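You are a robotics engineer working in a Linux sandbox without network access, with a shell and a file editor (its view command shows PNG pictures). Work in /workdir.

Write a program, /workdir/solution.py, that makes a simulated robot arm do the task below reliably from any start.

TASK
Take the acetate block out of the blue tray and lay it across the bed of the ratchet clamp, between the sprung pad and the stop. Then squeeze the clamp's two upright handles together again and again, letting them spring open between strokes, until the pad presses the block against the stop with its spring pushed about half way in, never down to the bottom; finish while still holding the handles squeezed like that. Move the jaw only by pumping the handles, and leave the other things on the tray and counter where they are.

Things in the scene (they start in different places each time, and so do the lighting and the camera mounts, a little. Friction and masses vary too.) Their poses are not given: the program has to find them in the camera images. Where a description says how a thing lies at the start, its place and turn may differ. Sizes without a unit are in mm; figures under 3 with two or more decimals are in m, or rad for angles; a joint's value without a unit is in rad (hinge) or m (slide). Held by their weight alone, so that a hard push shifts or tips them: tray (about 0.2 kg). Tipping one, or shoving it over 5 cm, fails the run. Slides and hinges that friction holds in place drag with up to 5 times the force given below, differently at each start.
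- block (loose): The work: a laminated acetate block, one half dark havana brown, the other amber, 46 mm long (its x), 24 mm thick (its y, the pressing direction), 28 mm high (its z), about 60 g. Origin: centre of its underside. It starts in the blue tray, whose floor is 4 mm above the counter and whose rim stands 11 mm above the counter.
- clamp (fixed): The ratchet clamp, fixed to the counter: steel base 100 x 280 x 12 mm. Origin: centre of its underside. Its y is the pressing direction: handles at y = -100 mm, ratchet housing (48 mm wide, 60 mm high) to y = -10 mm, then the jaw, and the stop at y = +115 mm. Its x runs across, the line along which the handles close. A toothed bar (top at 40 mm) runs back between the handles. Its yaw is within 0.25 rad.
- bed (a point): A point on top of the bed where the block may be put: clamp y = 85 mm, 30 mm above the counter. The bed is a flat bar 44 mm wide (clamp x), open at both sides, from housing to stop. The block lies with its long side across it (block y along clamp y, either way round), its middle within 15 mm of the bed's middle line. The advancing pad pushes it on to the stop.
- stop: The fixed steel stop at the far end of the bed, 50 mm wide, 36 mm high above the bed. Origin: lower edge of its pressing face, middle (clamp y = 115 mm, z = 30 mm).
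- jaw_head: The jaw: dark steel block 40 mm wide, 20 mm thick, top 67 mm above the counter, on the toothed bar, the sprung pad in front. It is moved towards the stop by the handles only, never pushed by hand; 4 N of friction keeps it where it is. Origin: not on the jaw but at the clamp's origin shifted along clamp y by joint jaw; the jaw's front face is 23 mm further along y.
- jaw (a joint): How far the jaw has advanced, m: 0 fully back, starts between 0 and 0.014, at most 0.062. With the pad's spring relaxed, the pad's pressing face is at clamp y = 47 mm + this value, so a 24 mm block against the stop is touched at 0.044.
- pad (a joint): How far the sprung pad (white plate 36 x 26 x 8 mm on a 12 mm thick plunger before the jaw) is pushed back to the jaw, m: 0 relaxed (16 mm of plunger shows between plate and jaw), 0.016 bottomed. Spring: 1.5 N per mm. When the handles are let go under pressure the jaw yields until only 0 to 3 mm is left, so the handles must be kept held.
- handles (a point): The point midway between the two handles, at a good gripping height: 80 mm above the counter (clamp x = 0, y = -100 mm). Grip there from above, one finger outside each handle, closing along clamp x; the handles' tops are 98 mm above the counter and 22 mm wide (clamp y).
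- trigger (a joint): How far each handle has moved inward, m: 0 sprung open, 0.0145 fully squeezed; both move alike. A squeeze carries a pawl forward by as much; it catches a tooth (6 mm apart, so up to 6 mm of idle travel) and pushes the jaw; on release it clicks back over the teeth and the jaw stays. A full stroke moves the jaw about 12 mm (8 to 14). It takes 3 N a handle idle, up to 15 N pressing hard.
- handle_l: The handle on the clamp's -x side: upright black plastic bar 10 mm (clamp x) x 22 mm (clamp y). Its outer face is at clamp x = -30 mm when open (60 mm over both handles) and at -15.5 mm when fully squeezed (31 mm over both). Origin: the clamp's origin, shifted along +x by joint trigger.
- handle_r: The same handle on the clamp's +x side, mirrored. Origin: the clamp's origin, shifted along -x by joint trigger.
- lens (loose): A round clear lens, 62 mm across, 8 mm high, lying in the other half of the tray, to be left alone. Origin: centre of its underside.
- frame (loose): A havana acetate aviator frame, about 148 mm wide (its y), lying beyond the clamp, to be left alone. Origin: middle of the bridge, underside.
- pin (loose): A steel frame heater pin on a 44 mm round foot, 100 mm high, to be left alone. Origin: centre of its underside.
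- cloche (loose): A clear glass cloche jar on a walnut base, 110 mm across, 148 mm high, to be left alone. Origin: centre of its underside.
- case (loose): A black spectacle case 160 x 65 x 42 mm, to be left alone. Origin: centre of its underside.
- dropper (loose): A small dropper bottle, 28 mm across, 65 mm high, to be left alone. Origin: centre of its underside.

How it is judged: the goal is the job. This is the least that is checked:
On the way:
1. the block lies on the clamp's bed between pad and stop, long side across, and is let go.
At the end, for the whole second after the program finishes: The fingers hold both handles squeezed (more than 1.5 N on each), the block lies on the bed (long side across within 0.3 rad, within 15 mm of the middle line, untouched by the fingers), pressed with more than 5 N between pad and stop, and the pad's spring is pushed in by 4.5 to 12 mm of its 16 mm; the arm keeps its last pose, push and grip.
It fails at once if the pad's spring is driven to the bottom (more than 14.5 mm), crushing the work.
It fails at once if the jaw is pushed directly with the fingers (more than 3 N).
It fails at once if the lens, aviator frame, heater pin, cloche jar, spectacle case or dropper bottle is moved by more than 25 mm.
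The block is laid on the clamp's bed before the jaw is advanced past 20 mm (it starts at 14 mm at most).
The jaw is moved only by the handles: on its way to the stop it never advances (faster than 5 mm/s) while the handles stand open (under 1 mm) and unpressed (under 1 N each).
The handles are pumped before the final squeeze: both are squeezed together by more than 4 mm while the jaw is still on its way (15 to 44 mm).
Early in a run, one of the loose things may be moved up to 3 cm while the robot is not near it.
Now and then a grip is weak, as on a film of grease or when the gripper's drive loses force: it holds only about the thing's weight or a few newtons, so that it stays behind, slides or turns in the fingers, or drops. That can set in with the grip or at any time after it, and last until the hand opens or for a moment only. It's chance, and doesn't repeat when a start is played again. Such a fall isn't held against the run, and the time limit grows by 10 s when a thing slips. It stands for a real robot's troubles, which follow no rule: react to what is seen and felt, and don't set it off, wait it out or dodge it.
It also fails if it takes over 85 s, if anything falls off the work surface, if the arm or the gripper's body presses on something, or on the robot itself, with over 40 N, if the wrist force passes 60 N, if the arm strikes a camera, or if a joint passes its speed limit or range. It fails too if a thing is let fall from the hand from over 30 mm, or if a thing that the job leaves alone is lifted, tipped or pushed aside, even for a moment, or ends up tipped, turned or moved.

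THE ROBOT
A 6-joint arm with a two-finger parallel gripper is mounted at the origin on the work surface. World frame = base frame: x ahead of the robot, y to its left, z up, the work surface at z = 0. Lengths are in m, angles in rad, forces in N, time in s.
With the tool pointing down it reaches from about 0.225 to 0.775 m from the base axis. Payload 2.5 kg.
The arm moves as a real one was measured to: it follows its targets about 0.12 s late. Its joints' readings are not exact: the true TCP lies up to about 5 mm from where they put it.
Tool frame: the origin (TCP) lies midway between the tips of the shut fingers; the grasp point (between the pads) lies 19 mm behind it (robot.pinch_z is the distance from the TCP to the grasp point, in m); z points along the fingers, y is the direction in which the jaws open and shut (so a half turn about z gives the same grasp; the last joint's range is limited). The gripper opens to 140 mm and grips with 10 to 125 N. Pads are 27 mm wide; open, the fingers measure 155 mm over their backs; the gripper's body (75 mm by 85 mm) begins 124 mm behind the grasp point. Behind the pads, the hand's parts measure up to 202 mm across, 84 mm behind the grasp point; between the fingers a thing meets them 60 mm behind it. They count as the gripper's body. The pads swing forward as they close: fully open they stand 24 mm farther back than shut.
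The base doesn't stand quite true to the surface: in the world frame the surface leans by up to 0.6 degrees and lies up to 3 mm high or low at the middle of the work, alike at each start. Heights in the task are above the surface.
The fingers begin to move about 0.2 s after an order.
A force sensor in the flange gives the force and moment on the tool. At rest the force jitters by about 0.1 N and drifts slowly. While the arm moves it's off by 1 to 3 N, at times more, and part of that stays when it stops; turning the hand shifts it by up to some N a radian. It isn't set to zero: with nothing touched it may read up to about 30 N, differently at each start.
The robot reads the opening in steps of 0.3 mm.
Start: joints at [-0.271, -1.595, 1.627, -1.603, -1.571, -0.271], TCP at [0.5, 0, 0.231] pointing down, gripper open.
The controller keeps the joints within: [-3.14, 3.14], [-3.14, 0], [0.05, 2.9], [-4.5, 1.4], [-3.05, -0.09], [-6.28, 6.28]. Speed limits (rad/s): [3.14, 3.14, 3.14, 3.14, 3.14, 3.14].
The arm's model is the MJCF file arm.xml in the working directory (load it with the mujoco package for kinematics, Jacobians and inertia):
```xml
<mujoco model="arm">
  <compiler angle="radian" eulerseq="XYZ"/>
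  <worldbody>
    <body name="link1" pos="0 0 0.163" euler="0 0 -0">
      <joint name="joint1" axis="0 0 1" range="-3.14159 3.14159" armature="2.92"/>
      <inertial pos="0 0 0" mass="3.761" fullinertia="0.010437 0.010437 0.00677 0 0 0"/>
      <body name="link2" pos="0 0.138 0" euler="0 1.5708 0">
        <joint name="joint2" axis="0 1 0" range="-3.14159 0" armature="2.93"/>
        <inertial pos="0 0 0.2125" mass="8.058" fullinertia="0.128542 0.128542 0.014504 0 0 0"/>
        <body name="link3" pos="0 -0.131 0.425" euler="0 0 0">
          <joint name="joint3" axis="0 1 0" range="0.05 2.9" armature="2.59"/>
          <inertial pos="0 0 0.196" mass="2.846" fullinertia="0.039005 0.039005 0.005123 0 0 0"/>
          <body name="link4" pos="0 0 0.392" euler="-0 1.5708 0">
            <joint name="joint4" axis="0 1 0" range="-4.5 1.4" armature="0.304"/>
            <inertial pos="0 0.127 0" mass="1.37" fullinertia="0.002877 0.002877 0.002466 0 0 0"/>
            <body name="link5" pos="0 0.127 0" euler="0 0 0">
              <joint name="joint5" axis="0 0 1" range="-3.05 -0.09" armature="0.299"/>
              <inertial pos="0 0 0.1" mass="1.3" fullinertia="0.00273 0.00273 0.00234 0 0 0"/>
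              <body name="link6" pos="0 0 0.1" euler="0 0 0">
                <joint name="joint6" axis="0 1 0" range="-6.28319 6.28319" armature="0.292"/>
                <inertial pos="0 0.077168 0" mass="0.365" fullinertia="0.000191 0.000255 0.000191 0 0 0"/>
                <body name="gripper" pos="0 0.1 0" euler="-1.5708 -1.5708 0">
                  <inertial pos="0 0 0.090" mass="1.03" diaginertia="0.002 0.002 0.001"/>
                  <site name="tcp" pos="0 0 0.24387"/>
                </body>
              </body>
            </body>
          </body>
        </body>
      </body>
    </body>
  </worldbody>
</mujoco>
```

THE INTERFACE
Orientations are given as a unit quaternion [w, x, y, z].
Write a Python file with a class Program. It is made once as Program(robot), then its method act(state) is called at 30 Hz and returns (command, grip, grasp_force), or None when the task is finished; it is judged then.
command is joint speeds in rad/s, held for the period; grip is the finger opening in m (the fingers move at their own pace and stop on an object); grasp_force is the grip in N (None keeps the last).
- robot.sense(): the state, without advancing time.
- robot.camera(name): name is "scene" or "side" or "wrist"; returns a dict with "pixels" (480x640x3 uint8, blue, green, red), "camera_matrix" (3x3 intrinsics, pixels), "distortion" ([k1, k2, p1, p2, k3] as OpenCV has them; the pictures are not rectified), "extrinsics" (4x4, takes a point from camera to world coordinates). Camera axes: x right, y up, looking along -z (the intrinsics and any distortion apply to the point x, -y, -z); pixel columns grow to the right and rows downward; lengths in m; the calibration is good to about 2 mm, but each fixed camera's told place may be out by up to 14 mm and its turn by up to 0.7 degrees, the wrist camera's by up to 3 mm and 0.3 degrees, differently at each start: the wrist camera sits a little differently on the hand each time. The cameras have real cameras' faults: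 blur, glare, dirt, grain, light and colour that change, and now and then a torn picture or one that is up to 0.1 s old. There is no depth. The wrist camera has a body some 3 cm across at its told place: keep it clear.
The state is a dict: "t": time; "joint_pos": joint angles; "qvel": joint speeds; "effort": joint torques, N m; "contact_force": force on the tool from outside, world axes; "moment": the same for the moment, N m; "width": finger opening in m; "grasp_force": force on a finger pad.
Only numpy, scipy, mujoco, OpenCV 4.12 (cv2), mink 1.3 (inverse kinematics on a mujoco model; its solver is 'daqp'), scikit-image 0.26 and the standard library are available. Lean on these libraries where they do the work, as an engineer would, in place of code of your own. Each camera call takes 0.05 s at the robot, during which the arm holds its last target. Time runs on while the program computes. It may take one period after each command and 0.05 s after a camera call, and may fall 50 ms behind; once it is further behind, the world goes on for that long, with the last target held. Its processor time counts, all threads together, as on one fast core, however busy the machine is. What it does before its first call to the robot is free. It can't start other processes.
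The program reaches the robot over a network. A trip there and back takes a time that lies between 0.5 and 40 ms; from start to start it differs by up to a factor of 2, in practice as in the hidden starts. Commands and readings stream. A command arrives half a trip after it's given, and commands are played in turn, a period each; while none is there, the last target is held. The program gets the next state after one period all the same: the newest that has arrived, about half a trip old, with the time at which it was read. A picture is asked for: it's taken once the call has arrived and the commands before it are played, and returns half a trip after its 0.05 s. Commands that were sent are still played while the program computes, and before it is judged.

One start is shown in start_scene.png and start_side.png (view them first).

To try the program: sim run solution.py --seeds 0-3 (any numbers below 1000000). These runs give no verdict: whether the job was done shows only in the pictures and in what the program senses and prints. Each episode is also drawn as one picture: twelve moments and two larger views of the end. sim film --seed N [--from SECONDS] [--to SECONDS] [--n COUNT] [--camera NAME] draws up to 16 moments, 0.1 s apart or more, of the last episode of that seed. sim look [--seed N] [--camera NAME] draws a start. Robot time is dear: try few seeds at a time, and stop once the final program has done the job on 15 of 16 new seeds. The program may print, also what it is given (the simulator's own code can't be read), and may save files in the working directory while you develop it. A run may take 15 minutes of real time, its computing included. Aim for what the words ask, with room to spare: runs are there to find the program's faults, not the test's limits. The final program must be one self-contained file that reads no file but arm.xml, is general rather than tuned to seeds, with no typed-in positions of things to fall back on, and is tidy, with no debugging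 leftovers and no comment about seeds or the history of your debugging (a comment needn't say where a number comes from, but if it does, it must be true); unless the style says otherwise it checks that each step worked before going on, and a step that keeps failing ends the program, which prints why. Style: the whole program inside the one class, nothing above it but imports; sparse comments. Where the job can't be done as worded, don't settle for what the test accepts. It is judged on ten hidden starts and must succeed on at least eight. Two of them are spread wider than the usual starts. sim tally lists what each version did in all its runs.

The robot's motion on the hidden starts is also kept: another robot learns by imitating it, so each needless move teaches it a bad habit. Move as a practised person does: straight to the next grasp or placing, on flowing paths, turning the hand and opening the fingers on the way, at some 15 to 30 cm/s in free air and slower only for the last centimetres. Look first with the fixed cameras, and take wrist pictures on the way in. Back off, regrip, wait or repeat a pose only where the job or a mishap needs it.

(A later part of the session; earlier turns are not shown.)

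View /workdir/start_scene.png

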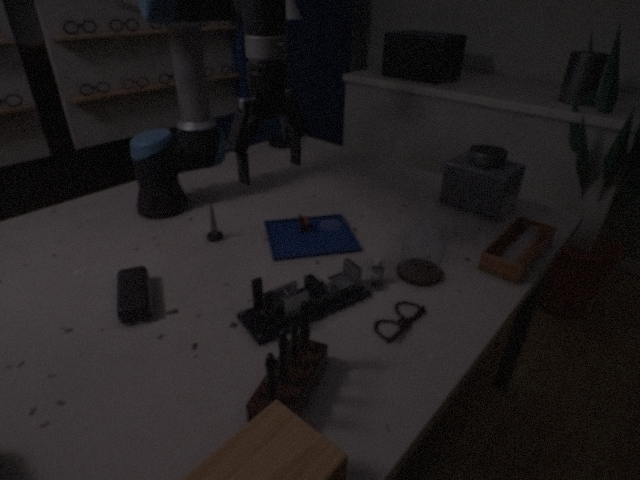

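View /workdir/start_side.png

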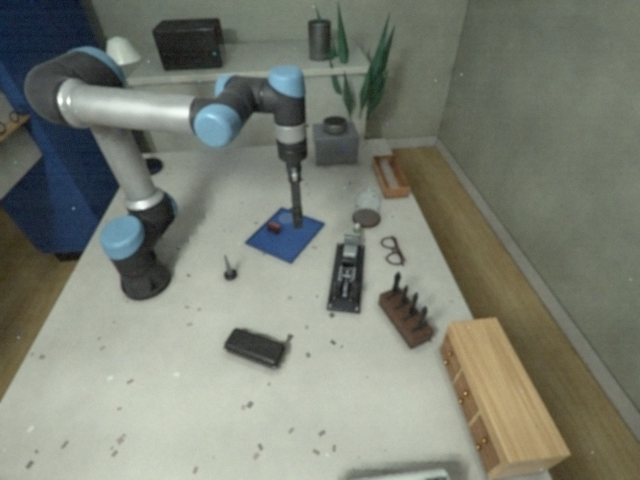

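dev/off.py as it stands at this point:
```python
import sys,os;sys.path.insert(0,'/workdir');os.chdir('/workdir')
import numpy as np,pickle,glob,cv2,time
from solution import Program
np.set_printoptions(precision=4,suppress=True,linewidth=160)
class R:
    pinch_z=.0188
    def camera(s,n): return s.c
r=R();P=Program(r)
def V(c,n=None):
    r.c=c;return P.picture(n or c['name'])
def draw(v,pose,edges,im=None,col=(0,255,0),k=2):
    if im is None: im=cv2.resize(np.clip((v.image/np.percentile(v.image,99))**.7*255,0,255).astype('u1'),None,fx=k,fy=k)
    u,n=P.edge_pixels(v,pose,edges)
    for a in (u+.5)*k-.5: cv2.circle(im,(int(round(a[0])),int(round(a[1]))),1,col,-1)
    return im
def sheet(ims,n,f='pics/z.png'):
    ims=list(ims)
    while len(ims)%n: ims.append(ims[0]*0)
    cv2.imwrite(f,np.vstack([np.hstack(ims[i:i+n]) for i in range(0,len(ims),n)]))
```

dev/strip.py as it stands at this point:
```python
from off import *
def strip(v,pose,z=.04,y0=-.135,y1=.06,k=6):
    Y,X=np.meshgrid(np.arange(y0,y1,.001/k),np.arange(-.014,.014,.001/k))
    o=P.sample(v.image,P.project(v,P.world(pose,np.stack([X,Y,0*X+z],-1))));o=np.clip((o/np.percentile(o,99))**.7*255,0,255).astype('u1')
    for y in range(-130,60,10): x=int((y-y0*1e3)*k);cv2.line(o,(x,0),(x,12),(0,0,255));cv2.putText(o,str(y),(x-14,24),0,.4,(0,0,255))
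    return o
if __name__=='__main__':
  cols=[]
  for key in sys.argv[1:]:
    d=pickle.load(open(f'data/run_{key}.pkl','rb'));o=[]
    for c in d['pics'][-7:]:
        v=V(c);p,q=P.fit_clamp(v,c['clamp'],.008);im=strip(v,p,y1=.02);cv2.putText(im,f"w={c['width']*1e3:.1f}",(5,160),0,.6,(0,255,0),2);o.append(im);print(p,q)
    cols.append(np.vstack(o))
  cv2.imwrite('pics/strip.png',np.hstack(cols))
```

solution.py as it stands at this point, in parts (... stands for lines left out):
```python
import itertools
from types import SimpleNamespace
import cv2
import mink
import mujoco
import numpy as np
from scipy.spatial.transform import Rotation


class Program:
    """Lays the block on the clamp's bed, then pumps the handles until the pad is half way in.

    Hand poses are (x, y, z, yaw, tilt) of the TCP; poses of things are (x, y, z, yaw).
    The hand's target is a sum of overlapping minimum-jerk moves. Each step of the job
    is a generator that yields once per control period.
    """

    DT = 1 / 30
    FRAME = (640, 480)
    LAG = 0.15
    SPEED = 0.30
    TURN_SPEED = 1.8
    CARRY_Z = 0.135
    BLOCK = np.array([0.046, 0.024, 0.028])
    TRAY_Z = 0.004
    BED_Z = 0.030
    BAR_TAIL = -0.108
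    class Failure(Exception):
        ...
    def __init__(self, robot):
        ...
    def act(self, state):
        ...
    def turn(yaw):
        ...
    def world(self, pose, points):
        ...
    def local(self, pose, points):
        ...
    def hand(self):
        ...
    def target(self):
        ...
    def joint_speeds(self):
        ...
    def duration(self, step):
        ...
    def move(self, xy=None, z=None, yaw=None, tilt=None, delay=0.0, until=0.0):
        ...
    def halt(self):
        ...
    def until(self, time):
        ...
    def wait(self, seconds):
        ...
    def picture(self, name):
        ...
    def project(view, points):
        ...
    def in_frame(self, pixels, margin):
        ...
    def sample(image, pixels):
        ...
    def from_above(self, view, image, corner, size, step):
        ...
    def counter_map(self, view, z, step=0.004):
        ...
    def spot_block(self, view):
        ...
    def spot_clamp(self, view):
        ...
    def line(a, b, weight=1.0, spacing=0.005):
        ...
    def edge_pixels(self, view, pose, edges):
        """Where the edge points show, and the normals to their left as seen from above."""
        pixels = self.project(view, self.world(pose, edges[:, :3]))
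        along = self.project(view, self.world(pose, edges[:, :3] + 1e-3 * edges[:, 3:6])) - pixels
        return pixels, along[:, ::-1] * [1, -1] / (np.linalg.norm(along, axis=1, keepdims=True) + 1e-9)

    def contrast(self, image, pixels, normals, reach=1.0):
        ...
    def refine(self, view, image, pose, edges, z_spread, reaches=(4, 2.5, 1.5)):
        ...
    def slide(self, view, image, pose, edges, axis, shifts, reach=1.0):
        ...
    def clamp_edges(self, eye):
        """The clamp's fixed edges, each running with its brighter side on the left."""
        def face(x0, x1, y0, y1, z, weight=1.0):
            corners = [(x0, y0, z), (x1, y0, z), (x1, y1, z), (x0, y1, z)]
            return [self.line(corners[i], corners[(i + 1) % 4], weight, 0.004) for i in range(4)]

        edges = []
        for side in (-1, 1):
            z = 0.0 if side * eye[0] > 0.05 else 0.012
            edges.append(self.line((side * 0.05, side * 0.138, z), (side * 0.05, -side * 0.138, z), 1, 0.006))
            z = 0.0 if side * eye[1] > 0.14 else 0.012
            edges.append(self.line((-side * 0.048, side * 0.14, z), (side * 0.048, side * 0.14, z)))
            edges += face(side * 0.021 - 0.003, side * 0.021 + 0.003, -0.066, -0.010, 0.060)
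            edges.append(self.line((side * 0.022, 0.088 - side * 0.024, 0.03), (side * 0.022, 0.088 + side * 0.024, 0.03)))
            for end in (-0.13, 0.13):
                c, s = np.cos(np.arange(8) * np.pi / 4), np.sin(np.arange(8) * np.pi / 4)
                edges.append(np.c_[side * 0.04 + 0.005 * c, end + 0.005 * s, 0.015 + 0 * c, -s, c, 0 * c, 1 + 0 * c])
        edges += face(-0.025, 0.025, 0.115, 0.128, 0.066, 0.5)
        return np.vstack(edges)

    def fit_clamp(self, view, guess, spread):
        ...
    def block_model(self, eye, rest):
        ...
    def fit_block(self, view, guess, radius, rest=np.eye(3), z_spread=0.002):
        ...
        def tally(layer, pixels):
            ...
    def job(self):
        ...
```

```bash
cd /workdir; cat > solution.py <<'E'
import itertools
from types import SimpleNamespace

import cv2
import mink
import mujoco
import numpy as np
from numpy.lib.stride_tricks import sliding_window_view
from scipy.interpolate import BPoly
from scipy.spatial.transform import Rotation


class Program:
    """Lays the block on the clamp's bed, then pumps the handles until the pad is half way in.

    A hand pose is (x, y, z, yaw, lean) of the TCP; a positive lean lowers the wrist camera.
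    A thing's pose is (x, y, z, yaw). The steps of the job are generators that yield once a period.
    """

    DT = 1 / 30
    FRAME = (640, 480)
    SPEED, TURN_SPEED, TOUCH_SPEED = 0.32, 2.1, 0.02
    CARRY_Z = 0.135
    OPEN, SHUT = 0.076, 0.012

    BLOCK = np.array([0.046, 0.024, 0.028])
    RESTS = {"upright": np.eye(3),
             "amber up": np.array([[1.0, 0, 0], [0, 0, -1], [0, 1, 0]]),
             "amber down": np.array([[1.0, 0, 0], [0, 0, 1], [0, -1, 0]]),
             "on end": np.array([[0.0, 0, -1], [0, 1, 0], [1, 0, 0]])}
    TRAY_Z = 0.004
    BED = np.array([0.0, 0.088, 0.030])
    HANDLES = np.array([0.0, -0.100, 0.080])
    HANDLES_FREE, HANDLES_SHUT = 0.064, 0.030
    BAR_TAIL = np.array([0.0, -0.108, 0.040])
    JAW_GOAL = 0.044 + 0.008

    class Failure(Exception):
        """The job can't go on."""

    class Mishap(Exception):
        """The block isn't where it should be; the arguments say why and where to look for it."""

    def __init__(self, robot):
        cv2.setNumThreads(1)
        self.robot = robot
        model = mujoco.MjModel.from_xml_path("arm.xml")
        self.ordered, self.measured = mink.Configuration(model), mink.Configuration(model)
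        self.task = mink.FrameTask("tcp", "site", position_cost=1.0, orientation_cost=0.3)
        self.limits = [mink.ConfigurationLimit(model)]
        self.lenses = {}
        self.clock = 0.0
        self.grip, self.force = 0.14, 15.0
        self.holding = False
        self.off_centre = 0.0
        self.steps = self.job()

    def act(self, state):
        self.state = state
        try:
            next(self.steps)
        except StopIteration:
            return None
        except self.Failure as why:
            print(f"Stopped: {why}.")
            return None
        self.clock += self.DT
        return self.joint_speeds(), self.grip, self.force

    # The job

    def job(self):
        self.ordered.update(self.state["joint_pos"])
        self.mount = None
        self.paths = [None] * 5
        self.hold(np.r_[self.hand(), 0.0])
        block = self.survey()
        for _ in range(6):
            try:
                if block.rest is None:
                    block = yield from self.search(block.pose)
                block = yield from self.pick(block)
                yield from self.place(block)
                break
            except self.Mishap as mishap:
                why, site = mishap.args
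                print(f"Trying again: {why}.")
                block = SimpleNamespace(pose=np.r_[site[:2], 0, 0], rest=None)
                self.holding = False
                self.brake()
        else:
            raise self.Failure(f"the block can't be laid on the bed, as {why}")
        yield from self.pump()

    def survey(self):
        """Finds the block and the clamp with the fixed cameras, and refines what the wrist camera sees too."""
        for _ in range(4):
            scene, side = self.picture("scene"), self.picture("side")
            self.home, block_quality = self.spot_block(scene)
            if block_quality < 0.22:
                self.home, block_quality = self.spot_block(side)
            self.clamp, clamp_quality = self.spot_clamp(side)
            if block_quality > 0.22 and clamp_quality > 0.3:
                break
        else:
            raise self.Failure("the fixed cameras don't show the block in its tray and the clamp")
        view = self.picture("wrist")
        self.update_clamp(view, 0.04)
        block = SimpleNamespace(pose=self.home, rest="upright", quality=0.0)
        if self.in_view(view, self.home, 0.03):
            return self.find_block(view, self.home, 0.05) or block
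        return block

    def search(self, site):
        """Looks for a lost block, first from where the hand is, then from higher up."""
        self.grip = self.OPEN
        ahead = self.turn(self.goal[3])[:2, 0]
        yield from self.until(self.move(z=max(self.goal[2], self.support(site) + 0.07)))
        yield from self.until(self.move(lean=0.0) if self.goal[4] else 0.0)
        for back, z, radius in ((None, None, 0.12), (0.05, 0.2, 0.2), (0.16, 0.24, 0.3), (-0.06, 0.24, 0.3)):
            if z:
                self.move(z=z)
                yield from self.until_above(self.CARRY_Z - 0.03)
                self.move(xy=site[:2] - back * ahead)
            yield from self.until(self.ends.max() + 0.15)
            block = self.find_block(self.picture("wrist"), site, radius, self.RESTS, spots=4)
            if block:
                return block
        raise self.Failure("the block is lost")

    def grasp_pose(self, block):
        """Fingers on the block's ends, turned so that the hand has least to turn on its way to the bed."""
        across = self.clamp[3] + np.pi / 2
        middle = (self.goal[3] + across) / 2
        yaw = block.pose[3] + (0 if block.rest == "on end" else np.pi / 2)
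        yaw = middle + self.wrap(yaw - middle)
        point = block.pose[:3] + [0, 0, 0.028 if block.rest == "on end" else 0.012]
        if self.support(block.pose) > self.clamp[2] + 0.02:
            overhang = max(0.0, self.local(self.clamp, point)[1] - self.BED[1] - 0.003)
            point -= overhang * self.turn(self.clamp[3])[:, 1]
        return np.r_[point, yaw, 0.35 if block.rest.startswith("amber") else 0.0]

    def pick(self, block):
        self.grip = self.OPEN
        if np.linalg.norm(block.pose[:2] - self.goal[:2]) > 0.04:
            self.move(z=self.CARRY_Z)
            yield from self.until_above(self.CARRY_Z - 0.03)
            self.move(xy=block.pose[:2], z=self.CARRY_Z)
        while not block.quality:
            yield from self.wait(0.15)
            arrived = self.clock > self.ends.max() + 0.3
            if arrived or self.in_view(self.wrist_view(), block.pose, 0.045):
                block = self.find_block(self.picture("wrist"), block.pose, 0.07) or block
                if arrived and not block.quality:
                    raise self.Mishap("the block isn't where it was seen", block.pose)

        grasp = self.grasp_pose(block)
        over = self.move(xy=grasp[:2], yaw=grasp[3], lean=grasp[4])
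        yield from self.until(over - 0.4)
        self.move(z=grasp[2], at_least=over - self.clock + 0.65)
        yield from self.until(over)
        for _ in range(5):
            seen = self.find_block(self.picture("wrist"), block.pose, 0.05, [block.rest])
            agreed = seen and self.same(seen.pose, block.pose, 0.007, 0.12)
            block = seen or block
            grasp = self.grasp_pose(block)
            grasp[3] = self.goal[3] + self.wrap(grasp[3] - self.goal[3])
            if agreed:
                break
            self.move(z=grasp[2] + 0.06)
            yield from self.until(self.move(xy=grasp[:2], yaw=grasp[3]) + 0.1)
        else:
            raise self.Mishap("the block can't be made out", block.pose)
        self.move(xy=grasp[:2], yaw=grasp[3])
        down = self.move(z=grasp[2])
        free = self.state["contact_force"]
        while self.clock < down - 0.05:
            if self.state["contact_force"][2] - free[2] > 15:
                self.hold(np.r_[self.hand(), self.goal[4]])
                raise self.Mishap("the fingers met something", block.pose)
            yield

        self.grip = self.SHUT
        yield from self.fingers_still()
        width = self.BLOCK[1 if block.rest == "on end" else 0]
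        if abs(self.state["width"] - width) > 0.005:
            yield from self.release()
            raise self.Mishap("the fingers didn't close on the block", block.pose)
        self.holding = True
        block.hang = grasp[2] - block.pose[2]
        return block

    def place(self, block):
        """Lays the block on the bed. One that lay on its side is rolled upright on the way."""
        width = self.state["width"]
        self.move(z=self.CARRY_Z)
        yield from self.until_above(self.CARRY_Z - 0.075 if block.pose[2] < 0.01 else self.CARRY_Z - 0.03)
        if block.rest == "on end":
            yield from self.put_back(-0.7, "the block stood on end")
        offset, hang = np.zeros(3), block.hang

        def go_over_bed():
            yaw = self.clamp[3] + np.pi / 2
            return self.move(xy=(self.world(self.clamp, self.BED) - self.turn(yaw) @ offset)[:2], yaw=yaw, lean=0.0)

        def go_down(**timing):
            return self.move(z=self.clamp[2] + self.BED[2] + hang + 0.006, end_speed=-self.TOUCH_SPEED, **timing)

        over = go_over_bed()
        yield from self.until(over - 0.3)
        if block.rest == "upright":
            go_down(at_least=1.1)
        yield from self.until(over)
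        for _ in range(5):
            view, before = self.picture("wrist"), self.clamp
            if self.update_clamp(view, 0.04, held=True) and np.linalg.norm(
                    self.world(self.clamp, self.BED) - self.world(before, self.BED)) < 0.008:
                break
            self.move(z=self.CARRY_Z - 0.02)
            yield from self.until(go_over_bed() + 0.1)
        else:
            yield from self.put_back(0.0, "the clamp can't be made out")
        if abs(self.state["width"] - width) > 0.005:
            yield from self.put_back(0.0, "the block has turned in the fingers")

        held = self.find_held_block(view, hang) if block.rest == "upright" else None
        if held is None:
            hang += 0.012
        else:
            offset, hang = held * [1, 1, 0], max(hang, -held[2])
            self.off_centre = held[1]
        go_over_bed()
        if block.rest != "upright":
            yield from self.until(self.move(lean=-0.8) - 0.3)
        yield from self.until(go_down())
        yield from self.touch_down(self.clamp[2] + self.BED[2] + block.hang - 0.005)
        yield from self.check_bed()

    def put_back(self, lean, why):
        """Sets a badly held block down where it first lay, to be picked up afresh."""
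        self.move(z=self.CARRY_Z)
        yield from self.until_above(self.CARRY_Z - 0.03)
        yield from self.until(self.move(xy=self.home[:2], yaw=0.0 if lean else None, lean=lean))
        yield from self.until(self.move(z=self.home[2] + 0.045, end_speed=-self.TOUCH_SPEED))
        yield from self.touch_down(self.home[2] + 0.012)
        raise self.Mishap(why, self.home)

    def touch_down(self, lowest):
        """Lets the slow descent run until the block is borne, then lets go."""
        lifts = []
        while self.target()[2] > lowest:
            lifts.append(self.state["contact_force"][2])
            if len(lifts) > 3 and lifts[-1] - np.median(lifts[-12:-2]) > 3:
                break
            yield
        pose = self.target()
        pose[2] = self.hand()[2]
        self.hold(pose)
        yield from self.release()

    def release(self):
        self.holding, self.grip = False, self.OPEN
        deadline = self.clock + 1.5
        while self.state["width"] < self.OPEN - 0.015:
            if self.clock > deadline:
                raise self.Failure("the fingers don't open")
            yield

    def go_to_handles(self):
        yaw = self.clamp[3] + np.pi / 2
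        point = self.world(self.clamp, self.HANDLES) - self.turn(yaw) @ [0, self.off_centre, self.robot.pinch_z]
        return self.move(xy=point[:2], z=point[2], yaw=yaw)

    def check_bed(self):
        """Sets off for the handles, the open fingers astride the clamp, and sees how the block lies."""
        if self.goal[4]:
            yield from self.until(self.move(z=self.clamp[2] + 0.07, lean=0.0))
        bed = np.r_[self.world(self.clamp, self.BED), 0]
        self.go_to_handles()
        yield from self.wait(0.2)
        for rests in (["upright"], self.RESTS, self.RESTS):
            view = self.picture("wrist")
            block = self.find_block(view, bed, 0.035, rests) if self.update_clamp(view, 0.015) else None
            if block and block.rest == "upright":
                x, y, _ = self.local(self.clamp, block.pose[:3])
                if abs(x) < 0.010 and 0.060 < y < 0.107 and abs(self.wrap(block.pose[3] - self.clamp[3])) < 0.25:
                    return
            self.brake()
            yield from self.until(self.ends.max() + 0.1)
        raise self.Mishap("the block doesn't lie properly on the bed", bed)

    def pump(self):
        yield from self.until(self.go_to_handles() - 0.15)
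        self.grip, self.force = self.HANDLES_FREE + 0.004, 25.0
        self.jaw = self.read_jaw(-0.002, 0.017)
        self.go_to_handles()
        yield from self.until(self.ends.max())
        idle_strokes = 0
        while idle_strokes < 4:
            before = self.jaw
            if (yield from self.squeeze()):
                return
            self.grip = self.HANDLES_FREE
            deadline = self.clock + 1.5
            while self.state["width"] < self.HANDLES_FREE - 0.003 and self.clock < deadline:
                yield
            self.jaw = self.read_jaw(min(self.jaw, 0.044) - 0.003, self.jaw + 0.003) if self.jaw > 0.046 else self.jaw
            idle_strokes = idle_strokes + 1 if self.jaw < before + 0.002 else 0
        raise self.Failure("pumping the handles doesn't bring the pad half way in")

    def squeeze(self):
        """One stroke, never further than is safe; true if it ends holding the pad half way in."""
        free, start = self.state["contact_force"], self.jaw
        width = 0.060
        for _ in range(6):
            # The jaw advances by at most half of what the fingers close.
            aim = max(width - 2 * (self.JAW_GOAL - self.jaw), self.HANDLES_SHUT)
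            rate = 0.07 if start < 0.038 else 0.045
            while self.grip > aim:
                self.grip = max(self.grip - rate * self.DT, aim)
                self.centre_on_handles(free)
                yield
            deadline = self.clock + 0.6
            while self.state["width"] > aim + 0.0009 and self.clock < deadline:
                self.centre_on_handles(free)
                yield
            width = self.state["width"]
            self.jaw = self.read_jaw(min(start, 0.044) - 0.003, start + (0.060 - width) / 2 + 0.003)
            print(f"{self.state['t']:.2f} stroke aim {aim*1e3:.1f} w {width*1e3:.1f} jaw {self.jaw*1e3:.1f} gf {self.state['grasp_force']:.1f}")  # DEV
            stuck = width > aim + 0.002 or aim <= self.HANDLES_SHUT
            if self.jaw > self.JAW_GOAL - (0.0018 if stuck else 0.0008):
                return (yield from self.confirm_pressing(free))
            if stuck:
                break
        return False

    def confirm_pressing(self, free):
        for _ in range(10):
            self.centre_on_handles(free)
            yield
        self.jaw = self.read_jaw(0.040, 0.060)
        pinch = self.state["grasp_force"]
        print(f"{self.state['t']:.2f} final w {self.state['width']*1e3:.1f} jaw {self.jaw*1e3:.1f} gf {pinch:.1f} side {self.side_force(free):.1f}")  # DEV
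        return abs(self.jaw - self.JAW_GOAL) < 0.0025 and pinch > 6.5 and abs(self.side_force(free)) < pinch

    def side_force(self, free):
        return (self.state["contact_force"] - free) @ self.turn(self.clamp[3])[:, 0]

    def centre_on_handles(self, free):
        """Gives way sideways so that both handles are pressed alike."""
        push = self.side_force(free)
        if self.state["grasp_force"] > 1 and abs(push) > 2:
            pose = self.goal.copy()
            pose[:3] += self.turn(self.clamp[3])[:, 0] * np.clip(0.0005 * push, -0.008, 0.008) * self.DT
            self.hold(pose)

    # Motion: each coordinate follows a minimum-jerk path that can be planned anew at any time.

    @staticmethod
    def turn(yaw):
        c, s = np.cos(yaw), np.sin(yaw)
        return np.array([[c, -s, 0], [s, c, 0], [0, 0, 1]])

    @staticmethod
    def wrap(angle):
        return (angle + np.pi / 2) % np.pi - np.pi / 2

    def world(self, pose, points):
        return np.asarray(points) @ self.turn(pose[3]).T + pose[:3]

    def local(self, pose, points):
        return (np.asarray(points) - pose[:3]) @ self.turn(pose[3])

    def same(self, a, b, distance, angle):
        return np.linalg.norm(a[:2] - b[:2]) < distance and abs(self.wrap(a[3] - b[3])) < angle

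    def tool_frame(self):
        self.measured.update(self.state["joint_pos"])
        return self.measured.get_transform_frame_to_world("tcp", "site").as_matrix()

    def hand(self, frame=None):
        frame = self.tool_frame() if frame is None else frame
        return np.r_[frame[:3, 3], np.arctan2(frame[0, 1], -frame[1, 1])]

    def target(self, order=0):
        late = self.clock - self.ends
        beyond = (self.goal + self.end_speeds * late, self.end_speeds, np.zeros(5))[order]
        return np.array([path(self.clock, order) if t < 0 else rest for path, t, rest in zip(self.paths, late, beyond)])

    def hold(self, pose):
        self.goal, self.ends, self.end_speeds = pose, np.full(5, self.clock), np.zeros(5)

    def plan(self, axes, goal, duration, end_speed=0.0):
        now = np.array([self.target(order) for order in range(3)])
        for axis in axes:
            self.goal[axis], self.ends[axis], self.end_speeds[axis] = goal[axis], self.clock + duration, end_speed
            self.paths[axis] = BPoly.from_derivatives([self.clock, self.ends[axis]],
                                                      [now[:, axis], [goal[axis], end_speed, 0.0]])
        return self.clock + duration

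    def move(self, xy=None, z=None, yaw=None, lean=None, at_least=0.0, end_speed=0.0):
        """Sends the named coordinates to new goals and returns the time at which they arrive."""
        goal, axes = self.goal.copy(), []
        for named, value in (([0, 1], xy), ([2], z), ([3], yaw), ([4], lean)):
            if value is not None:
                goal[named] = value
                axes += named
        running = self.ends[axes].max() - self.clock
        way = np.minimum(abs(goal - self.goal), abs(goal - self.target())) if running > 0 else abs(goal - self.target())
        length, angle = np.linalg.norm(way[[a for a in axes if a < 3]]), max([way[a] for a in axes if a > 2] + [0])
        duration = max(1.875 * length / self.SPEED, 2.5 * np.sqrt(length), 1.875 * angle / self.TURN_SPEED,
                       0.9 * np.sqrt(angle), running, at_least, 0.2)
        return self.plan(axes, goal, duration, end_speed)

    def brake(self):
        self.plan(range(5), self.target() + 0.17 * self.target(1), 0.35)

    def joint_speeds(self):
        pose = self.target()
        turn = mink.SO3.from_matrix(Rotation.from_euler("ZYX", [pose[3], pose[4], np.pi]).as_matrix())
        self.task.set_target(mink.SE3.from_rotation_and_translation(turn, pose[:3]))
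        speeds = mink.solve_ik(self.ordered, [self.task], self.DT, "daqp", damping=1e-6, limits=self.limits)
        speeds /= max(1.0, abs(speeds).max() / 2.6)
        self.ordered.integrate_inplace(speeds, self.DT)
        return speeds

    def tick(self):
        if self.holding and self.state["width"] < self.SHUT + 0.006:
            raise self.Mishap("the block slipped from the fingers", self.hand())
        yield

    def until(self, time):
        while self.clock < time:
            yield from self.tick()

    def wait(self, seconds):
        yield from self.until(self.clock + seconds)

    def until_above(self, z):
        while self.target()[2] < z:
            yield from self.tick()

    def fingers_still(self):
        """Waits until the fingers have closed as far as they can."""
        widths = [self.state["width"]]
        while len(widths) < 45 and not (widths[-1] < widths[0] - 0.01 and np.ptp(widths[-3:]) < 0.0004):
            yield
            widths.append(self.state["width"])

    # Pictures

    def camera_view(self, name, pose):
        view = SimpleNamespace(eye=pose[:3, 3], focus=self.lenses[name][0][0, 0])
        view.matrix = self.lenses[name][0] @ np.diag([1, -1, -1]) @ np.linalg.inv(pose)[:3]
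        view.clear = np.zeros(self.FRAME[::-1], np.float32)
        view.clear[4:-4, 4:-4] = 1
        if name == "wrist":
            view.tool = pose @ np.linalg.inv(self.mount)
            half = self.state["width"] / 2
            pad = [(half - 0.001, 0.002), (half + 0.010, 0.002), (half + 0.016, -0.065), (half - 0.001, -0.065)]
            links = [(half - 0.003, -0.065), (half + 0.04, -0.07), (0.07, -0.15), (0.008, -0.15)]
            for side, (depth, outline) in itertools.product((-1, 1), ((0.015, pad), (0.020, links))):
                self.cover(view, [(x, side * y, z) for x in (-depth, depth) for y, z in outline])
        return view

    def cover(self, view, corners):
        """Marks what is hidden by a convex body, given in the tool frame."""
        pixels = self.project(view, np.array(corners) @ view.tool[:3, :3].T + view.tool[:3, 3])
        cv2.fillConvexPoly(view.clear, cv2.convexHull(pixels.astype(np.int32)), 0)

    def wrist_view(self):
        return self.camera_view("wrist", self.tool_frame() @ self.mount)

    def picture(self, name):
        shot = self.robot.camera(name)
        if name not in self.lenses:
            lens = np.array(shot["camera_matrix"]), np.array(shot["distortion"])
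            matrix = cv2.getOptimalNewCameraMatrix(*lens, self.FRAME, 0)[0]
            self.lenses[name] = matrix, cv2.initUndistortRectifyMap(*lens, None, matrix, self.FRAME, cv2.CV_16SC2)
            if name == "wrist":
                self.mount = np.linalg.inv(self.tool_frame()) @ shot["extrinsics"]
        view = self.camera_view(name, np.array(shot["extrinsics"]))
        view.image = cv2.remap(cv2.medianBlur(shot["pixels"], 3), *self.lenses[name][1], cv2.INTER_LINEAR,
                               borderMode=cv2.BORDER_REPLICATE).astype(np.float32)
        floor = np.float32(2 + 0.1 * np.median(view.image[::8, ::8]))
        view.colour = cv2.GaussianBlur(cv2.log(view.image + floor), (0, 0), 0.7)
        view.grey = cv2.cvtColor(view.colour, cv2.COLOR_BGR2GRAY)
        return view

    @staticmethod
    def project(view, points):
        h = np.asarray(points) @ view.matrix[:, :3].T + view.matrix[:, 3]
        return h[..., :2] / h[..., 2:]

    @staticmethod
    def cast(view, pixel, z):
        """The x and y at which a pixel's ray passes height z."""
        planes = view.matrix[:2] - np.asarray(pixel)[:, None] * view.matrix[2]
        return np.linalg.solve(planes[:, :2], -planes[:, 2] * z - planes[:, 3])

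    @staticmethod
    def sample(image, pixels):
        return cv2.remap(image, pixels.astype(np.float32), None, cv2.INTER_LINEAR, borderMode=cv2.BORDER_REPLICATE)

    def in_view(self, view, pose, radius):
        ring = [pose[:3] + self.turn(angle) @ [radius, 0, 0.02] for angle in np.arange(8) * np.pi / 4]
        return self.sample(view.clear, self.project(view, ring)[None]).min() > 0.5

    # Rough places from the fixed cameras

    def counter_map(self, view, z, step=0.004):
        """The counter before the robot as seen from above, in colours relative to its own."""
        corner = np.array([0.2, -0.55])
        plane = np.array([[step, 0, corner[0]], [0, step, corner[1]], [0, 0, z], [0, 0, 1]])
        top = cv2.warpPerspective(cv2.GaussianBlur(view.image, (0, 0), 0.8), view.matrix @ plane, (165, 290),
                                  flags=cv2.INTER_LINEAR | cv2.WARP_INVERSE_MAP, borderMode=cv2.BORDER_REPLICATE)
        return np.log(top / (np.median(top[::3, ::3], (0, 1)) + 1e-3) + 0.05).astype(np.float32), corner, step

    def spot_block(self, view):
        """The reddest spot in the blue tray, and how well it stands out."""
        top, corner, step = self.counter_map(view, self.TRAY_Z + self.BLOCK[2] / 2)
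        red = cv2.GaussianBlur(top[..., 2] - top[..., 0], (0, 0), 1.6)
        blue = (red < 0.5 * cv2.blur(red, (25, 25)).min()).astype(np.uint8)
        blue = cv2.morphologyEx(blue, cv2.MORPH_OPEN, np.ones((5, 5)))
        blue = cv2.morphologyEx(blue, cv2.MORPH_CLOSE, np.ones((11, 11)))
        outlines = cv2.findContours(blue, cv2.RETR_EXTERNAL, cv2.CHAIN_APPROX_SIMPLE)[0]
        if not outlines:
            return None, 0.0
        tray = cv2.fillConvexPoly(np.zeros_like(blue), cv2.convexHull(max(outlines, key=cv2.contourArea)), 1)
        tray = cv2.erode(tray, np.ones((9, 9)))
        if tray.sum() * step ** 2 < 0.008:
            return None, 0.0
        _, peak, _, cell = cv2.minMaxLoc(red, tray)
        return np.r_[corner + step * np.array(cell), self.TRAY_Z, 0], peak - np.median(red[tray > 0])

    def spot_clamp(self, view):
        """The best match for the clamp's dark base, and the match's quality."""
        top, corner, step = self.counter_map(view, 0.012)
        light = top.max(2)
        counter = cv2.GaussianBlur(cv2.morphologyEx(light, cv2.MORPH_CLOSE, np.ones((45, 45))), (0, 0), 6)
        dark = np.clip((counter - light - 0.1) / 0.6, 0, 1)
        rows, cols = np.mgrid[-46:47, -34:35] * step
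        matches = []
        for yaw in np.linspace(-0.42, 0.42, 15):
            x, y = cols * np.cos(yaw) + rows * np.sin(yaw), rows * np.cos(yaw) - cols * np.sin(yaw)
            base = (abs(x) < 0.05) & (abs(y) < 0.14)
            around = (abs(x) < 0.07) & (abs(y) < 0.16) & ~base & ((abs(x) > 0.04) | (y < 0))
            base &= (abs(x) > 0.028) | (y < -0.115)
            kernel = (base / base.sum() - around / around.sum()).astype(np.float32)
            _, peak, _, cell = cv2.minMaxLoc(cv2.filter2D(dark, -1, kernel))
            matches.append((np.r_[corner + step * np.array(cell), 0, yaw], peak))
        return max(matches, key=lambda match: match[1])

    # Edge models in wrist pictures: each row is a point on an edge and the edge's direction.

    @staticmethod
    def line(a, b, spacing=0.005):
        a, b = np.array(a, float), np.array(b, float)
        length = np.linalg.norm(b - a)
        count = max(2, round(length / spacing))
        points = a + (b - a) * ((np.arange(count) + 0.5) / count)[:, None]
        return np.hstack([points, np.tile((b - a) / length, (count, 1))])

    def edge_pixels(self, view, pose, edges):
        """Where the edge points show, and the normals to their left as seen from above."""
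        pixels = self.project(view, self.world(pose, edges[:, :3]))
        along = self.project(view, self.world(pose, edges[:, :3] + 1e-3 * edges[:, 3:])) - pixels
        return pixels, along[:, ::-1] * [1, -1] / (np.linalg.norm(along, axis=1, keepdims=True) + 1e-9)

    def contrast(self, view, image, pixels, normals, reach=1.0):
        """Edge strength from 0 to 1: of a rise along the normal if the image is grey, else of any change."""
        rise = self.sample(image, pixels + reach * normals) - self.sample(image, pixels - reach * normals)
        if image.ndim == 3:
            rise = np.linalg.norm(rise, axis=-1)
        return np.maximum(rise, 0) / (abs(rise) + 0.25) * self.sample(view.clear, pixels)

    def refine(self, view, image, pose, edges, z_spread):
        """Pulls the model on to the nearest strong edges; returns its pose and each point's edge strength."""
        pose, z = np.array(pose, float), pose[2]
        prior = np.diag([1e4, 1e4, 4 / z_spread ** 2, 1e2])
        for reach in (4, 2.5, 1.5):
            pixels, normals = self.edge_pixels(view, pose, edges)
            shifts = np.linspace(-reach, reach, 25)
            strength = self.contrast(view, image, pixels[:, None] + shifts[:, None] * normals[:, None], normals[:, None])
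            gaps = shifts[(strength * (1 - 0.3 * (shifts / reach) ** 2)).argmax(1)]
            slopes = np.stack([((self.project(view, self.world(pose + 1e-4 * unit, edges[:, :3])) - pixels)
                                * normals).sum(1) / 1e-4 for unit in np.eye(4)], 1)
            step = np.zeros(4)
            for _ in range(5):
                weighted = slopes.T * strength.max(1) / (1 + ((gaps - slopes @ step) / (0.4 * reach)) ** 2) ** 2
                step = np.linalg.solve(weighted @ slopes + prior, weighted @ gaps + prior[2] * (z - pose[2]))
            pose += step
        pixels, normals = self.edge_pixels(view, pose, edges)
        strength = self.contrast(view, image, pixels[None], normals[None])[0]
        return pose, np.where(self.sample(view.clear, pixels[None])[0] > 0.5, strength, np.nan)

    def clamp_edges(self, eye):
        """The clamp's fixed edges, each running with its brighter side on the left."""
        def top(x0, x1, y0, y1, z):
            corners = [(x0, y0, z), (x1, y0, z), (x1, y1, z), (x0, y1, z)]
            return [self.line(corners[i - 1], corners[i], 0.003) for i in range(4)]

        c, s = np.cos(np.arange(8) * np.pi / 4), np.sin(np.arange(8) * np.pi / 4)
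        edges = []
        for side in (-1, 1):
            z = 0.0 if side * eye[0] > 0.05 else 0.012
            edges.append(self.line((side * 0.05, side * 0.138, z), (side * 0.05, -side * 0.138, z)))
            z = 0.0 if side * eye[1] > 0.14 else 0.012
            edges.append(self.line((-side * 0.048, side * 0.14, z), (side * 0.048, side * 0.14, z)))
            edges += top(side * 0.021 - 0.003, side * 0.021 + 0.003, -0.066, -0.010, 0.060)
            edges.append(self.line((side * 0.022, 0.088 - side * 0.02, 0.03), (side * 0.022, 0.088 + side * 0.02, 0.03)))
            edges += [np.c_[side * 0.04 + 0.005 * c, y + 0.005 * s, np.full(8, 0.015), -s, c, np.zeros(8)]
                      for y in (-0.13, 0.13)]
        return np.vstack(edges)

    def fit_clamp(self, view, guess, spread):
        """The clamp's pose within spread of the guess, and the fit's quality."""
        soft = cv2.GaussianBlur(view.grey, (0, 0), 1.2)
        edges = self.clamp_edges(self.local(guess, view.eye))
        lengthwise = abs(edges[:, 4]) > 0.9
        shifts = np.arange(-spread, spread, 0.001)

        def slide(pose, rows, axis):
            pixels = self.project(view, self.world(pose, rows[:, :3] + shifts[:, None, None] * np.eye(3)[axis]))
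            scores = self.contrast(view, soft, pixels, self.edge_pixels(view, pose, rows)[1][None], 2).sum(1)
            return scores.max(), np.r_[self.world(pose, shifts[scores.argmax()] * np.eye(3)[axis]), pose[3]]

        turned = [slide(guess + [0, 0, 0, turn], edges[lengthwise], 0) for turn in np.linspace(-2, 2, 9) * spread]
        pose = slide(max(turned, key=lambda option: option[0])[1], edges[~lengthwise], 1)[1]
        pose, strength = self.refine(view, view.grey, pose, edges, 0.004)
        seen = np.isfinite(strength)
        if (seen & lengthwise).sum() < 25 or (seen & ~lengthwise).sum() < 15:
            return pose, 0.0
        return pose, min(strength[seen & lengthwise].mean(), strength[seen & ~lengthwise].mean())

    def update_clamp(self, view, spread, held=False):
        if held:
            view = SimpleNamespace(**{**vars(view), "clear": view.clear.copy()})
            self.cover(view, list(itertools.product((-0.016, 0.016), (-0.025, 0.025), (-0.018, 0.014))))
        pose, quality = self.fit_clamp(view, self.clamp, spread)
        print(f"{self.state['t']:.2f} clamp", pose, round(quality, 2))  # DEV
        if quality > 0.25:
            self.clamp = pose
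        return quality > 0.25

    def jaw_in(self, view, least, most):
        """The jaw's travel from where the bright toothed bar ends over the dark base, and that step's height."""
        step, dark, bright, gap = 0.00025, 32, 16, 3
        travels = np.arange(least - (dark + gap) * step, most + (bright + gap) * step, step)
        points = self.BAR_TAIL + np.stack(np.broadcast_arrays(np.linspace(-0.002, 0.002, 7), travels[:, None], 0), -1)
        profile = self.sample(view.grey, self.project(view, self.world(self.clamp, points))).mean(1)
        middles = np.arange(dark + gap, len(profile) - bright - gap)
        rises = np.array([profile[i + gap:i + gap + bright].min() - profile[i - gap - dark:i - gap].max() for i in middles])
        near = middles[rises.argmax()] + np.arange(-6, 7)
        return travels[near[np.gradient(profile)[near].argmax()]], rises.max()

    def read_jaw(self, least, most):
        for _ in range(5):
            view = self.picture("wrist")
            pose, quality = self.fit_clamp(view, self.clamp, 0.008)
            if quality > 0.2:
                self.clamp = pose
                jaw, rise = self.jaw_in(view, least, most)
                print(f"   q {quality:.2f} jaw {jaw*1e3:.1f} rise {rise:.2f}")  # DEV
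                if rise > 0.08:
                    return jaw
        raise self.Failure("the toothed bar can't be made out")

    def block_model(self, eye, rest):
        """The visible edges of the block resting on z = 0, and points on its visible amber and brown faces."""
        half, turn = self.BLOCK / 2, self.RESTS[rest]
        centre = np.array([0, 0, abs(turn[2]) @ half])
        eye = (eye - centre) @ turn
        edges, spots = [], []
        for along, i, j in ((0, 1, 2), (1, 0, 2), (2, 1, 0)):
            for u, v in itertools.product((-1, 1) if along == 1 else (-1, 0, 1), (-1, 1)):
                if v * eye[j] > half[j] or u * eye[i] > half[i]:
                    middle, reach = np.zeros(3), half * np.eye(3)[along]
                    middle[[i, j]] = u * half[i], v * half[j]
                    edges.append(self.line(middle - reach, middle + reach))
        grid = np.array(list(itertools.product((-0.75, 0, 0.75), (-0.7, -0.3, 0.3, 0.7), (-0.7, 0, 0.7)))) * half
        for axis in range(3):
            if abs(eye[axis]) > 0.4 * np.linalg.norm(eye):
                spots.append(np.where(np.arange(3) == axis, np.sign(eye) * half, grid))
        edges, spots = np.vstack(edges), np.vstack(spots)
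        amber, spots = spots[:, 1] > 0, spots @ turn.T + centre
        return np.c_[edges[:, :3] @ turn.T + centre, edges[:, 3:] @ turn.T], spots[amber], spots[~amber]

    def support(self, pose):
        """The height of whatever a block at this place would lie on."""
        x, y, _ = self.local(self.clamp, pose[:3])
        if abs(x) < 0.05 and abs(y) < 0.14:
            return self.clamp[2] + (self.BED[2] if abs(x) < 0.024 and y > 0 else 0.012)
        return self.clamp[2] + (self.TRAY_Z if np.linalg.norm(pose[:2] - self.home[:2]) < 0.09 else 0.001)

    def find_block(self, view, guess, radius, rests=("upright",), spots=1):
        """The best block-shaped fit at the reddest spots within radius of the guess, or None."""
        middle = np.r_[guess[:2], self.support(guess) + 0.02]
        scale = view.focus / np.linalg.norm(view.eye - middle)
        red = cv2.blur(view.colour[..., 2] - view.colour[..., 0], (5, 5))
        centre = self.project(view, middle).astype(int)
        near = cv2.circle(np.zeros(red.shape, np.uint8), centre, int(radius * scale), 1, -1) & (view.clear > 0)
        salience = cv2.blur(red, (int(0.008 * scale),) * 2) - 0.7 * cv2.blur(red, (int(0.07 * scale),) * 2)
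        fits = []
        for _ in range(spots):
            if near.any():
                spot = cv2.minMaxLoc(salience, near)[3]
                cv2.circle(near, spot, int(0.04 * scale), 0, -1)
                fits += self.fit_block(view, red, np.array(spot), scale, rests)
        best = max(fits, key=lambda fit: fit.quality, default=None)
        print(f"{self.state['t']:.2f} block", best)  # DEV
        return best if best and best.quality > 0.45 else None

    def fit_block(self, view, red, spot, scale, rests):
        """Tries the block at every turn and shift about a red spot, and refines the best of each rest."""
        size, slack, step = 64, 10 if len(rests) == 1 else 18, 0.001 * scale
        offsets = step * np.stack(np.meshgrid(*[np.arange(-size, size + 1)] * 2), -1)
        around = self.sample(red, spot + offsets)
        ground = np.median(around)
        warm = np.clip((red - ground) / max(red[spot[1], spot[0]] - ground, 0.4), 0, 1)
        labels = cv2.connectedComponents((around >= 0.75 * around[size, size] + 0.25 * ground).astype(np.uint8))[1]
        spot = spot + offsets[labels == labels[size, size]].mean(0)
        patch = cv2.GaussianBlur(self.sample(view.colour, spot + offsets), (0, 0), 1.0)
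        du, dv = (cv2.Sobel(patch, -1, *order, scale=0.5) for order in ((1, 0), (0, 1)))
        uu, uv, vv = (du * du).sum(2), (du * dv).sum(2), (dv * dv).sum(2)
        angles = (np.arange(12) * np.pi / 12).astype(np.float32)[:, None, None]
        rises = np.sqrt(abs(uu * np.cos(angles) ** 2 + uv * np.sin(2 * angles) + vv * np.sin(angles) ** 2))
        layers = np.concatenate([rises / (rises + 0.25), self.sample(warm, spot + offsets)[None]])
        windows = sliding_window_view(layers * self.sample(view.clear, spot + offsets), (2 * slack + 1,) * 2, (1, 2))

        def tally(layer, pixels):
            cells = np.clip(np.rint((pixels - spot) / step).astype(int) + size - slack, 0, 2 * (size - slack))
            return windows[layer, cells[:, 1], cells[:, 0]].mean(0)

        fits = []
        for rest in rests:
            height = abs(self.RESTS[rest][2]) @ self.BLOCK
            z = self.support(np.r_[self.cast(view, spot, 0.01 + height), 0])
            place = np.r_[self.cast(view, spot, z + height), z]
            options = []
            for yaw in np.arange(36) * np.pi / 18:
                pose = np.r_[place - 0.006 * self.turn(yaw) @ self.RESTS[rest][:, 1] * [1, 1, 0], yaw]
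                edges, amber, brown = self.block_model(self.local(pose, view.eye), rest)
                pixels, normals = self.edge_pixels(view, pose, edges)
                bins = np.rint(np.arctan2(normals[:, 1], normals[:, 0]) * 12 / np.pi).astype(int) % 12
                face = amber if len(amber) else brown
                score = tally(bins, pixels) + 0.3 * tally(12, self.project(view, self.world(pose, face)))
                shift = step * (np.array(cv2.minMaxLoc(score)[3]) - slack)
                pose[:2] = self.cast(view, self.project(view, pose[:3] + [0, 0, height]) + shift, z + height)
                options.append((score.max(), pose, edges, face))
            for _, pose, edges, face in sorted(options, key=lambda option: -option[0])[:2]:
                pose, strength = self.refine(view, view.colour, pose, edges, 0.002)
                warmth = self.sample(warm, self.project(view, self.world(pose, face))[None]).mean()
                quality = np.nan_to_num(strength, nan=0.3).mean() * (0.5 + 0.5 * warmth)
                fits.append(SimpleNamespace(pose=pose, rest=rest, quality=quality))
        return fits

    def find_held_block(self, view, hang):
        """The held block's origin relative to the hand, or None if it doesn't sit square in the fingers."""
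        hand = self.hand(view.tool)
        fits = []
        for slip in (0.0, 0.006, 0.012):
            pose = hand + [0, 0, -hang - slip, np.pi / 2]
            edges = self.block_model(self.local(pose, view.eye), "upright")[0]
            pose, strength = self.refine(view, view.colour, pose, edges, 0.003)
            fits.append((np.nanmean(strength), self.local(hand, pose[:3])))
        quality, origin = max(fits, key=lambda fit: fit[0])
        print("   held", origin, round(quality, 2))  # DEV
        return origin if quality > 0.35 else None
E
python - <<'E'
s=open('/workdir/dev/off.py').read()
s=s.replace("    r.c=c;return","    P.state=dict(t=c.get('t',0),width=c.get('width',.14),joint_pos=c.get('q',Q0))\n    r.c=c;return").replace("r=R();","Q0=np.array([-0.271308,-1.5945,1.6272,-1.6035,-1.5708,-0.271308]);r=R();")
open('/workdir/dev/off.py','w').write(s)
E
cat > dev/t2.py <<'E'
from off import *
o=[]
for key in sys.argv[1:]:
    d=pickle.load(open(f'data/run_{key}.pkl','rb'));pics=d['pics']
    P.home=P.spot_block(V(pics[0]))[0];V(pics[2]);P.clamp=pics[-1]['clamp']
    for i,c in enumerate(pics[3:12]):
        t=time.process_time();v=V(c);t1=time.process_time();im=draw(v,P.clamp,np.zeros((1,6))+1);b=None
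        if i<3: b=P.find_block(v,P.home,.07)
        if i in(3,4,5,6): P.find_held_block(v,.011)
        if i in(5,6,7,8): P.update_clamp(v,.04,i<7);draw(v,P.clamp,P.clamp_edges(P.local(P.clamp,v.eye)),im)
        if i in(7,8): b=P.find_block(v,np.r_[P.world(P.clamp,P.BED),0],.035)
        print('ms',round((t1-t)*1e3),round((time.process_time()-t1)*1e3))
        if b: draw(v,b.pose,P.block_model(P.local(b.pose,v.eye),b.rest)[0],im)
        im[cv2.resize(v.clear,None,fx=2,fy=2)<.5,2]=200
        if i in(0,1,5,7): o.append(cv2.resize(im,None,fx=.4,fy=.4,interpolation=cv2.INTER_AREA))
    for c in pics[-7:]: r.c=c;V(c);P.read_jaw(-.002,.05)
sheet(o,4,'pics/t2.png')
E
python dev/t2.py 59708 14907
```

View /workdir/pics/t2.png

```text
2.12 block namespace(pose=array([0.6215, 0.364 , 0.0041, 5.0152]), rest='upright', quality=np.float32(0.5471568))
ms 6 38
2.93 block namespace(pose=array([0.6223, 0.3627, 0.0037, 4.9985]), rest='upright', quality=np.float32(0.5072347))
ms 7 36
3.73 block namespace(pose=array([0.6218, 0.3625, 0.0037, 4.9966]), rest='upright', quality=np.float32(0.5404944))
ms 7 35
   held [-0.0021 -0.0016 -0.0169] 0.55
ms 5 11
   held [-0.0025 -0.0015 -0.0175] 0.56
ms 5 11
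   held [-0.0021 -0.0012 -0.0171] 0.47
7.41 clamp [ 0.6431 -0.1008  0.0003  0.0063] 0.63
ms 4 30
   held [-0.0002 -0.0017 -0.0114] 0.54
8.32 clamp [ 0.6434 -0.1009 -0.0009  0.006 ] 0.64
ms 5 30
9.57 clamp [ 0.6433 -0.1008 -0.0012  0.0056] 0.41
9.57 block namespace(pose=array([ 0.6435, -0.0134,  0.0288,  0.0026]), rest='upright', quality=np.float32(0.53409594))
ms 4 52
10.16 clamp [ 0.6437 -0.1025 -0.0009  0.0074] 0.36
10.16 block namespace(pose=array([ 0.6436, -0.0136,  0.0294,  0.0131]), rest='upright', quality=np.float32(0.42600214))
ms 5 46
   q 0.34 jaw 7.0 rise 0.39
   q 0.48 jaw 19.5 rise 0.95
   q 0.39 jaw 21.0 rise 0.61
   q 0.45 jaw 27.0 rise 1.08
   q 0.40 jaw 27.0 rise 0.71
   q 0.45 jaw 27.0 rise 0.95
   q 0.39 jaw 27.0 rise 0.70
1.72 block namespace(pose=array([0.4757, 0.3563, 0.0033, 2.5698]), rest='upright', quality=np.float32(0.5770226))
ms 4 34
2.91 block namespace(pose=array([0.4743, 0.3541, 0.0031, 2.5487]), rest='upright', quality=np.float32(0.6036544))
ms 4 31
3.69 block namespace(pose=array([0.4744, 0.3543, 0.0033, 2.5657]), rest='upright', quality=np.float32(0.5741698))
ms 5 33
   held [ 0.0007 -0.0016 -0.0112] 0.56
ms 5 12
   held [-0.0025 -0.0007 -0.0227] 0.72
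ms 5 11
   held [-0.0005  0.002  -0.0173] 0.62
7.38 clamp [ 0.6854 -0.037  -0.0005 -0.0688] 0.69
ms 4 27
   held [-0.0005 -0.0023 -0.0169] 0.63
8.29 clamp [ 0.6857 -0.037  -0.0015 -0.0675] 0.67
ms 5 27
9.51 clamp [ 0.6855 -0.037  -0.0018 -0.0683] 0.46
9.51 block namespace(pose=array([0.6895, 0.051 , 0.0279, 3.0892]), rest='upright', quality=np.float32(0.554506))
ms 4 47
10.09 clamp [ 0.6857 -0.0382 -0.0011 -0.0679] 0.5
10.09 block namespace(pose=array([0.6897, 0.0509, 0.0289, 3.0797]), rest='upright', quality=np.float32(0.48435977))
ms 4 46
   q 0.40 jaw 2.0 rise 0.80
   q 0.50 jaw 14.3 rise 1.19
   q 0.45 jaw 15.8 rise 0.80
   q 0.49 jaw 21.3 rise 1.41
   q 0.47 jaw 21.8 rise 0.57
   q 0.54 jaw 21.8 rise 0.95
   q 0.45 jaw 21.8 rise 0.58
```

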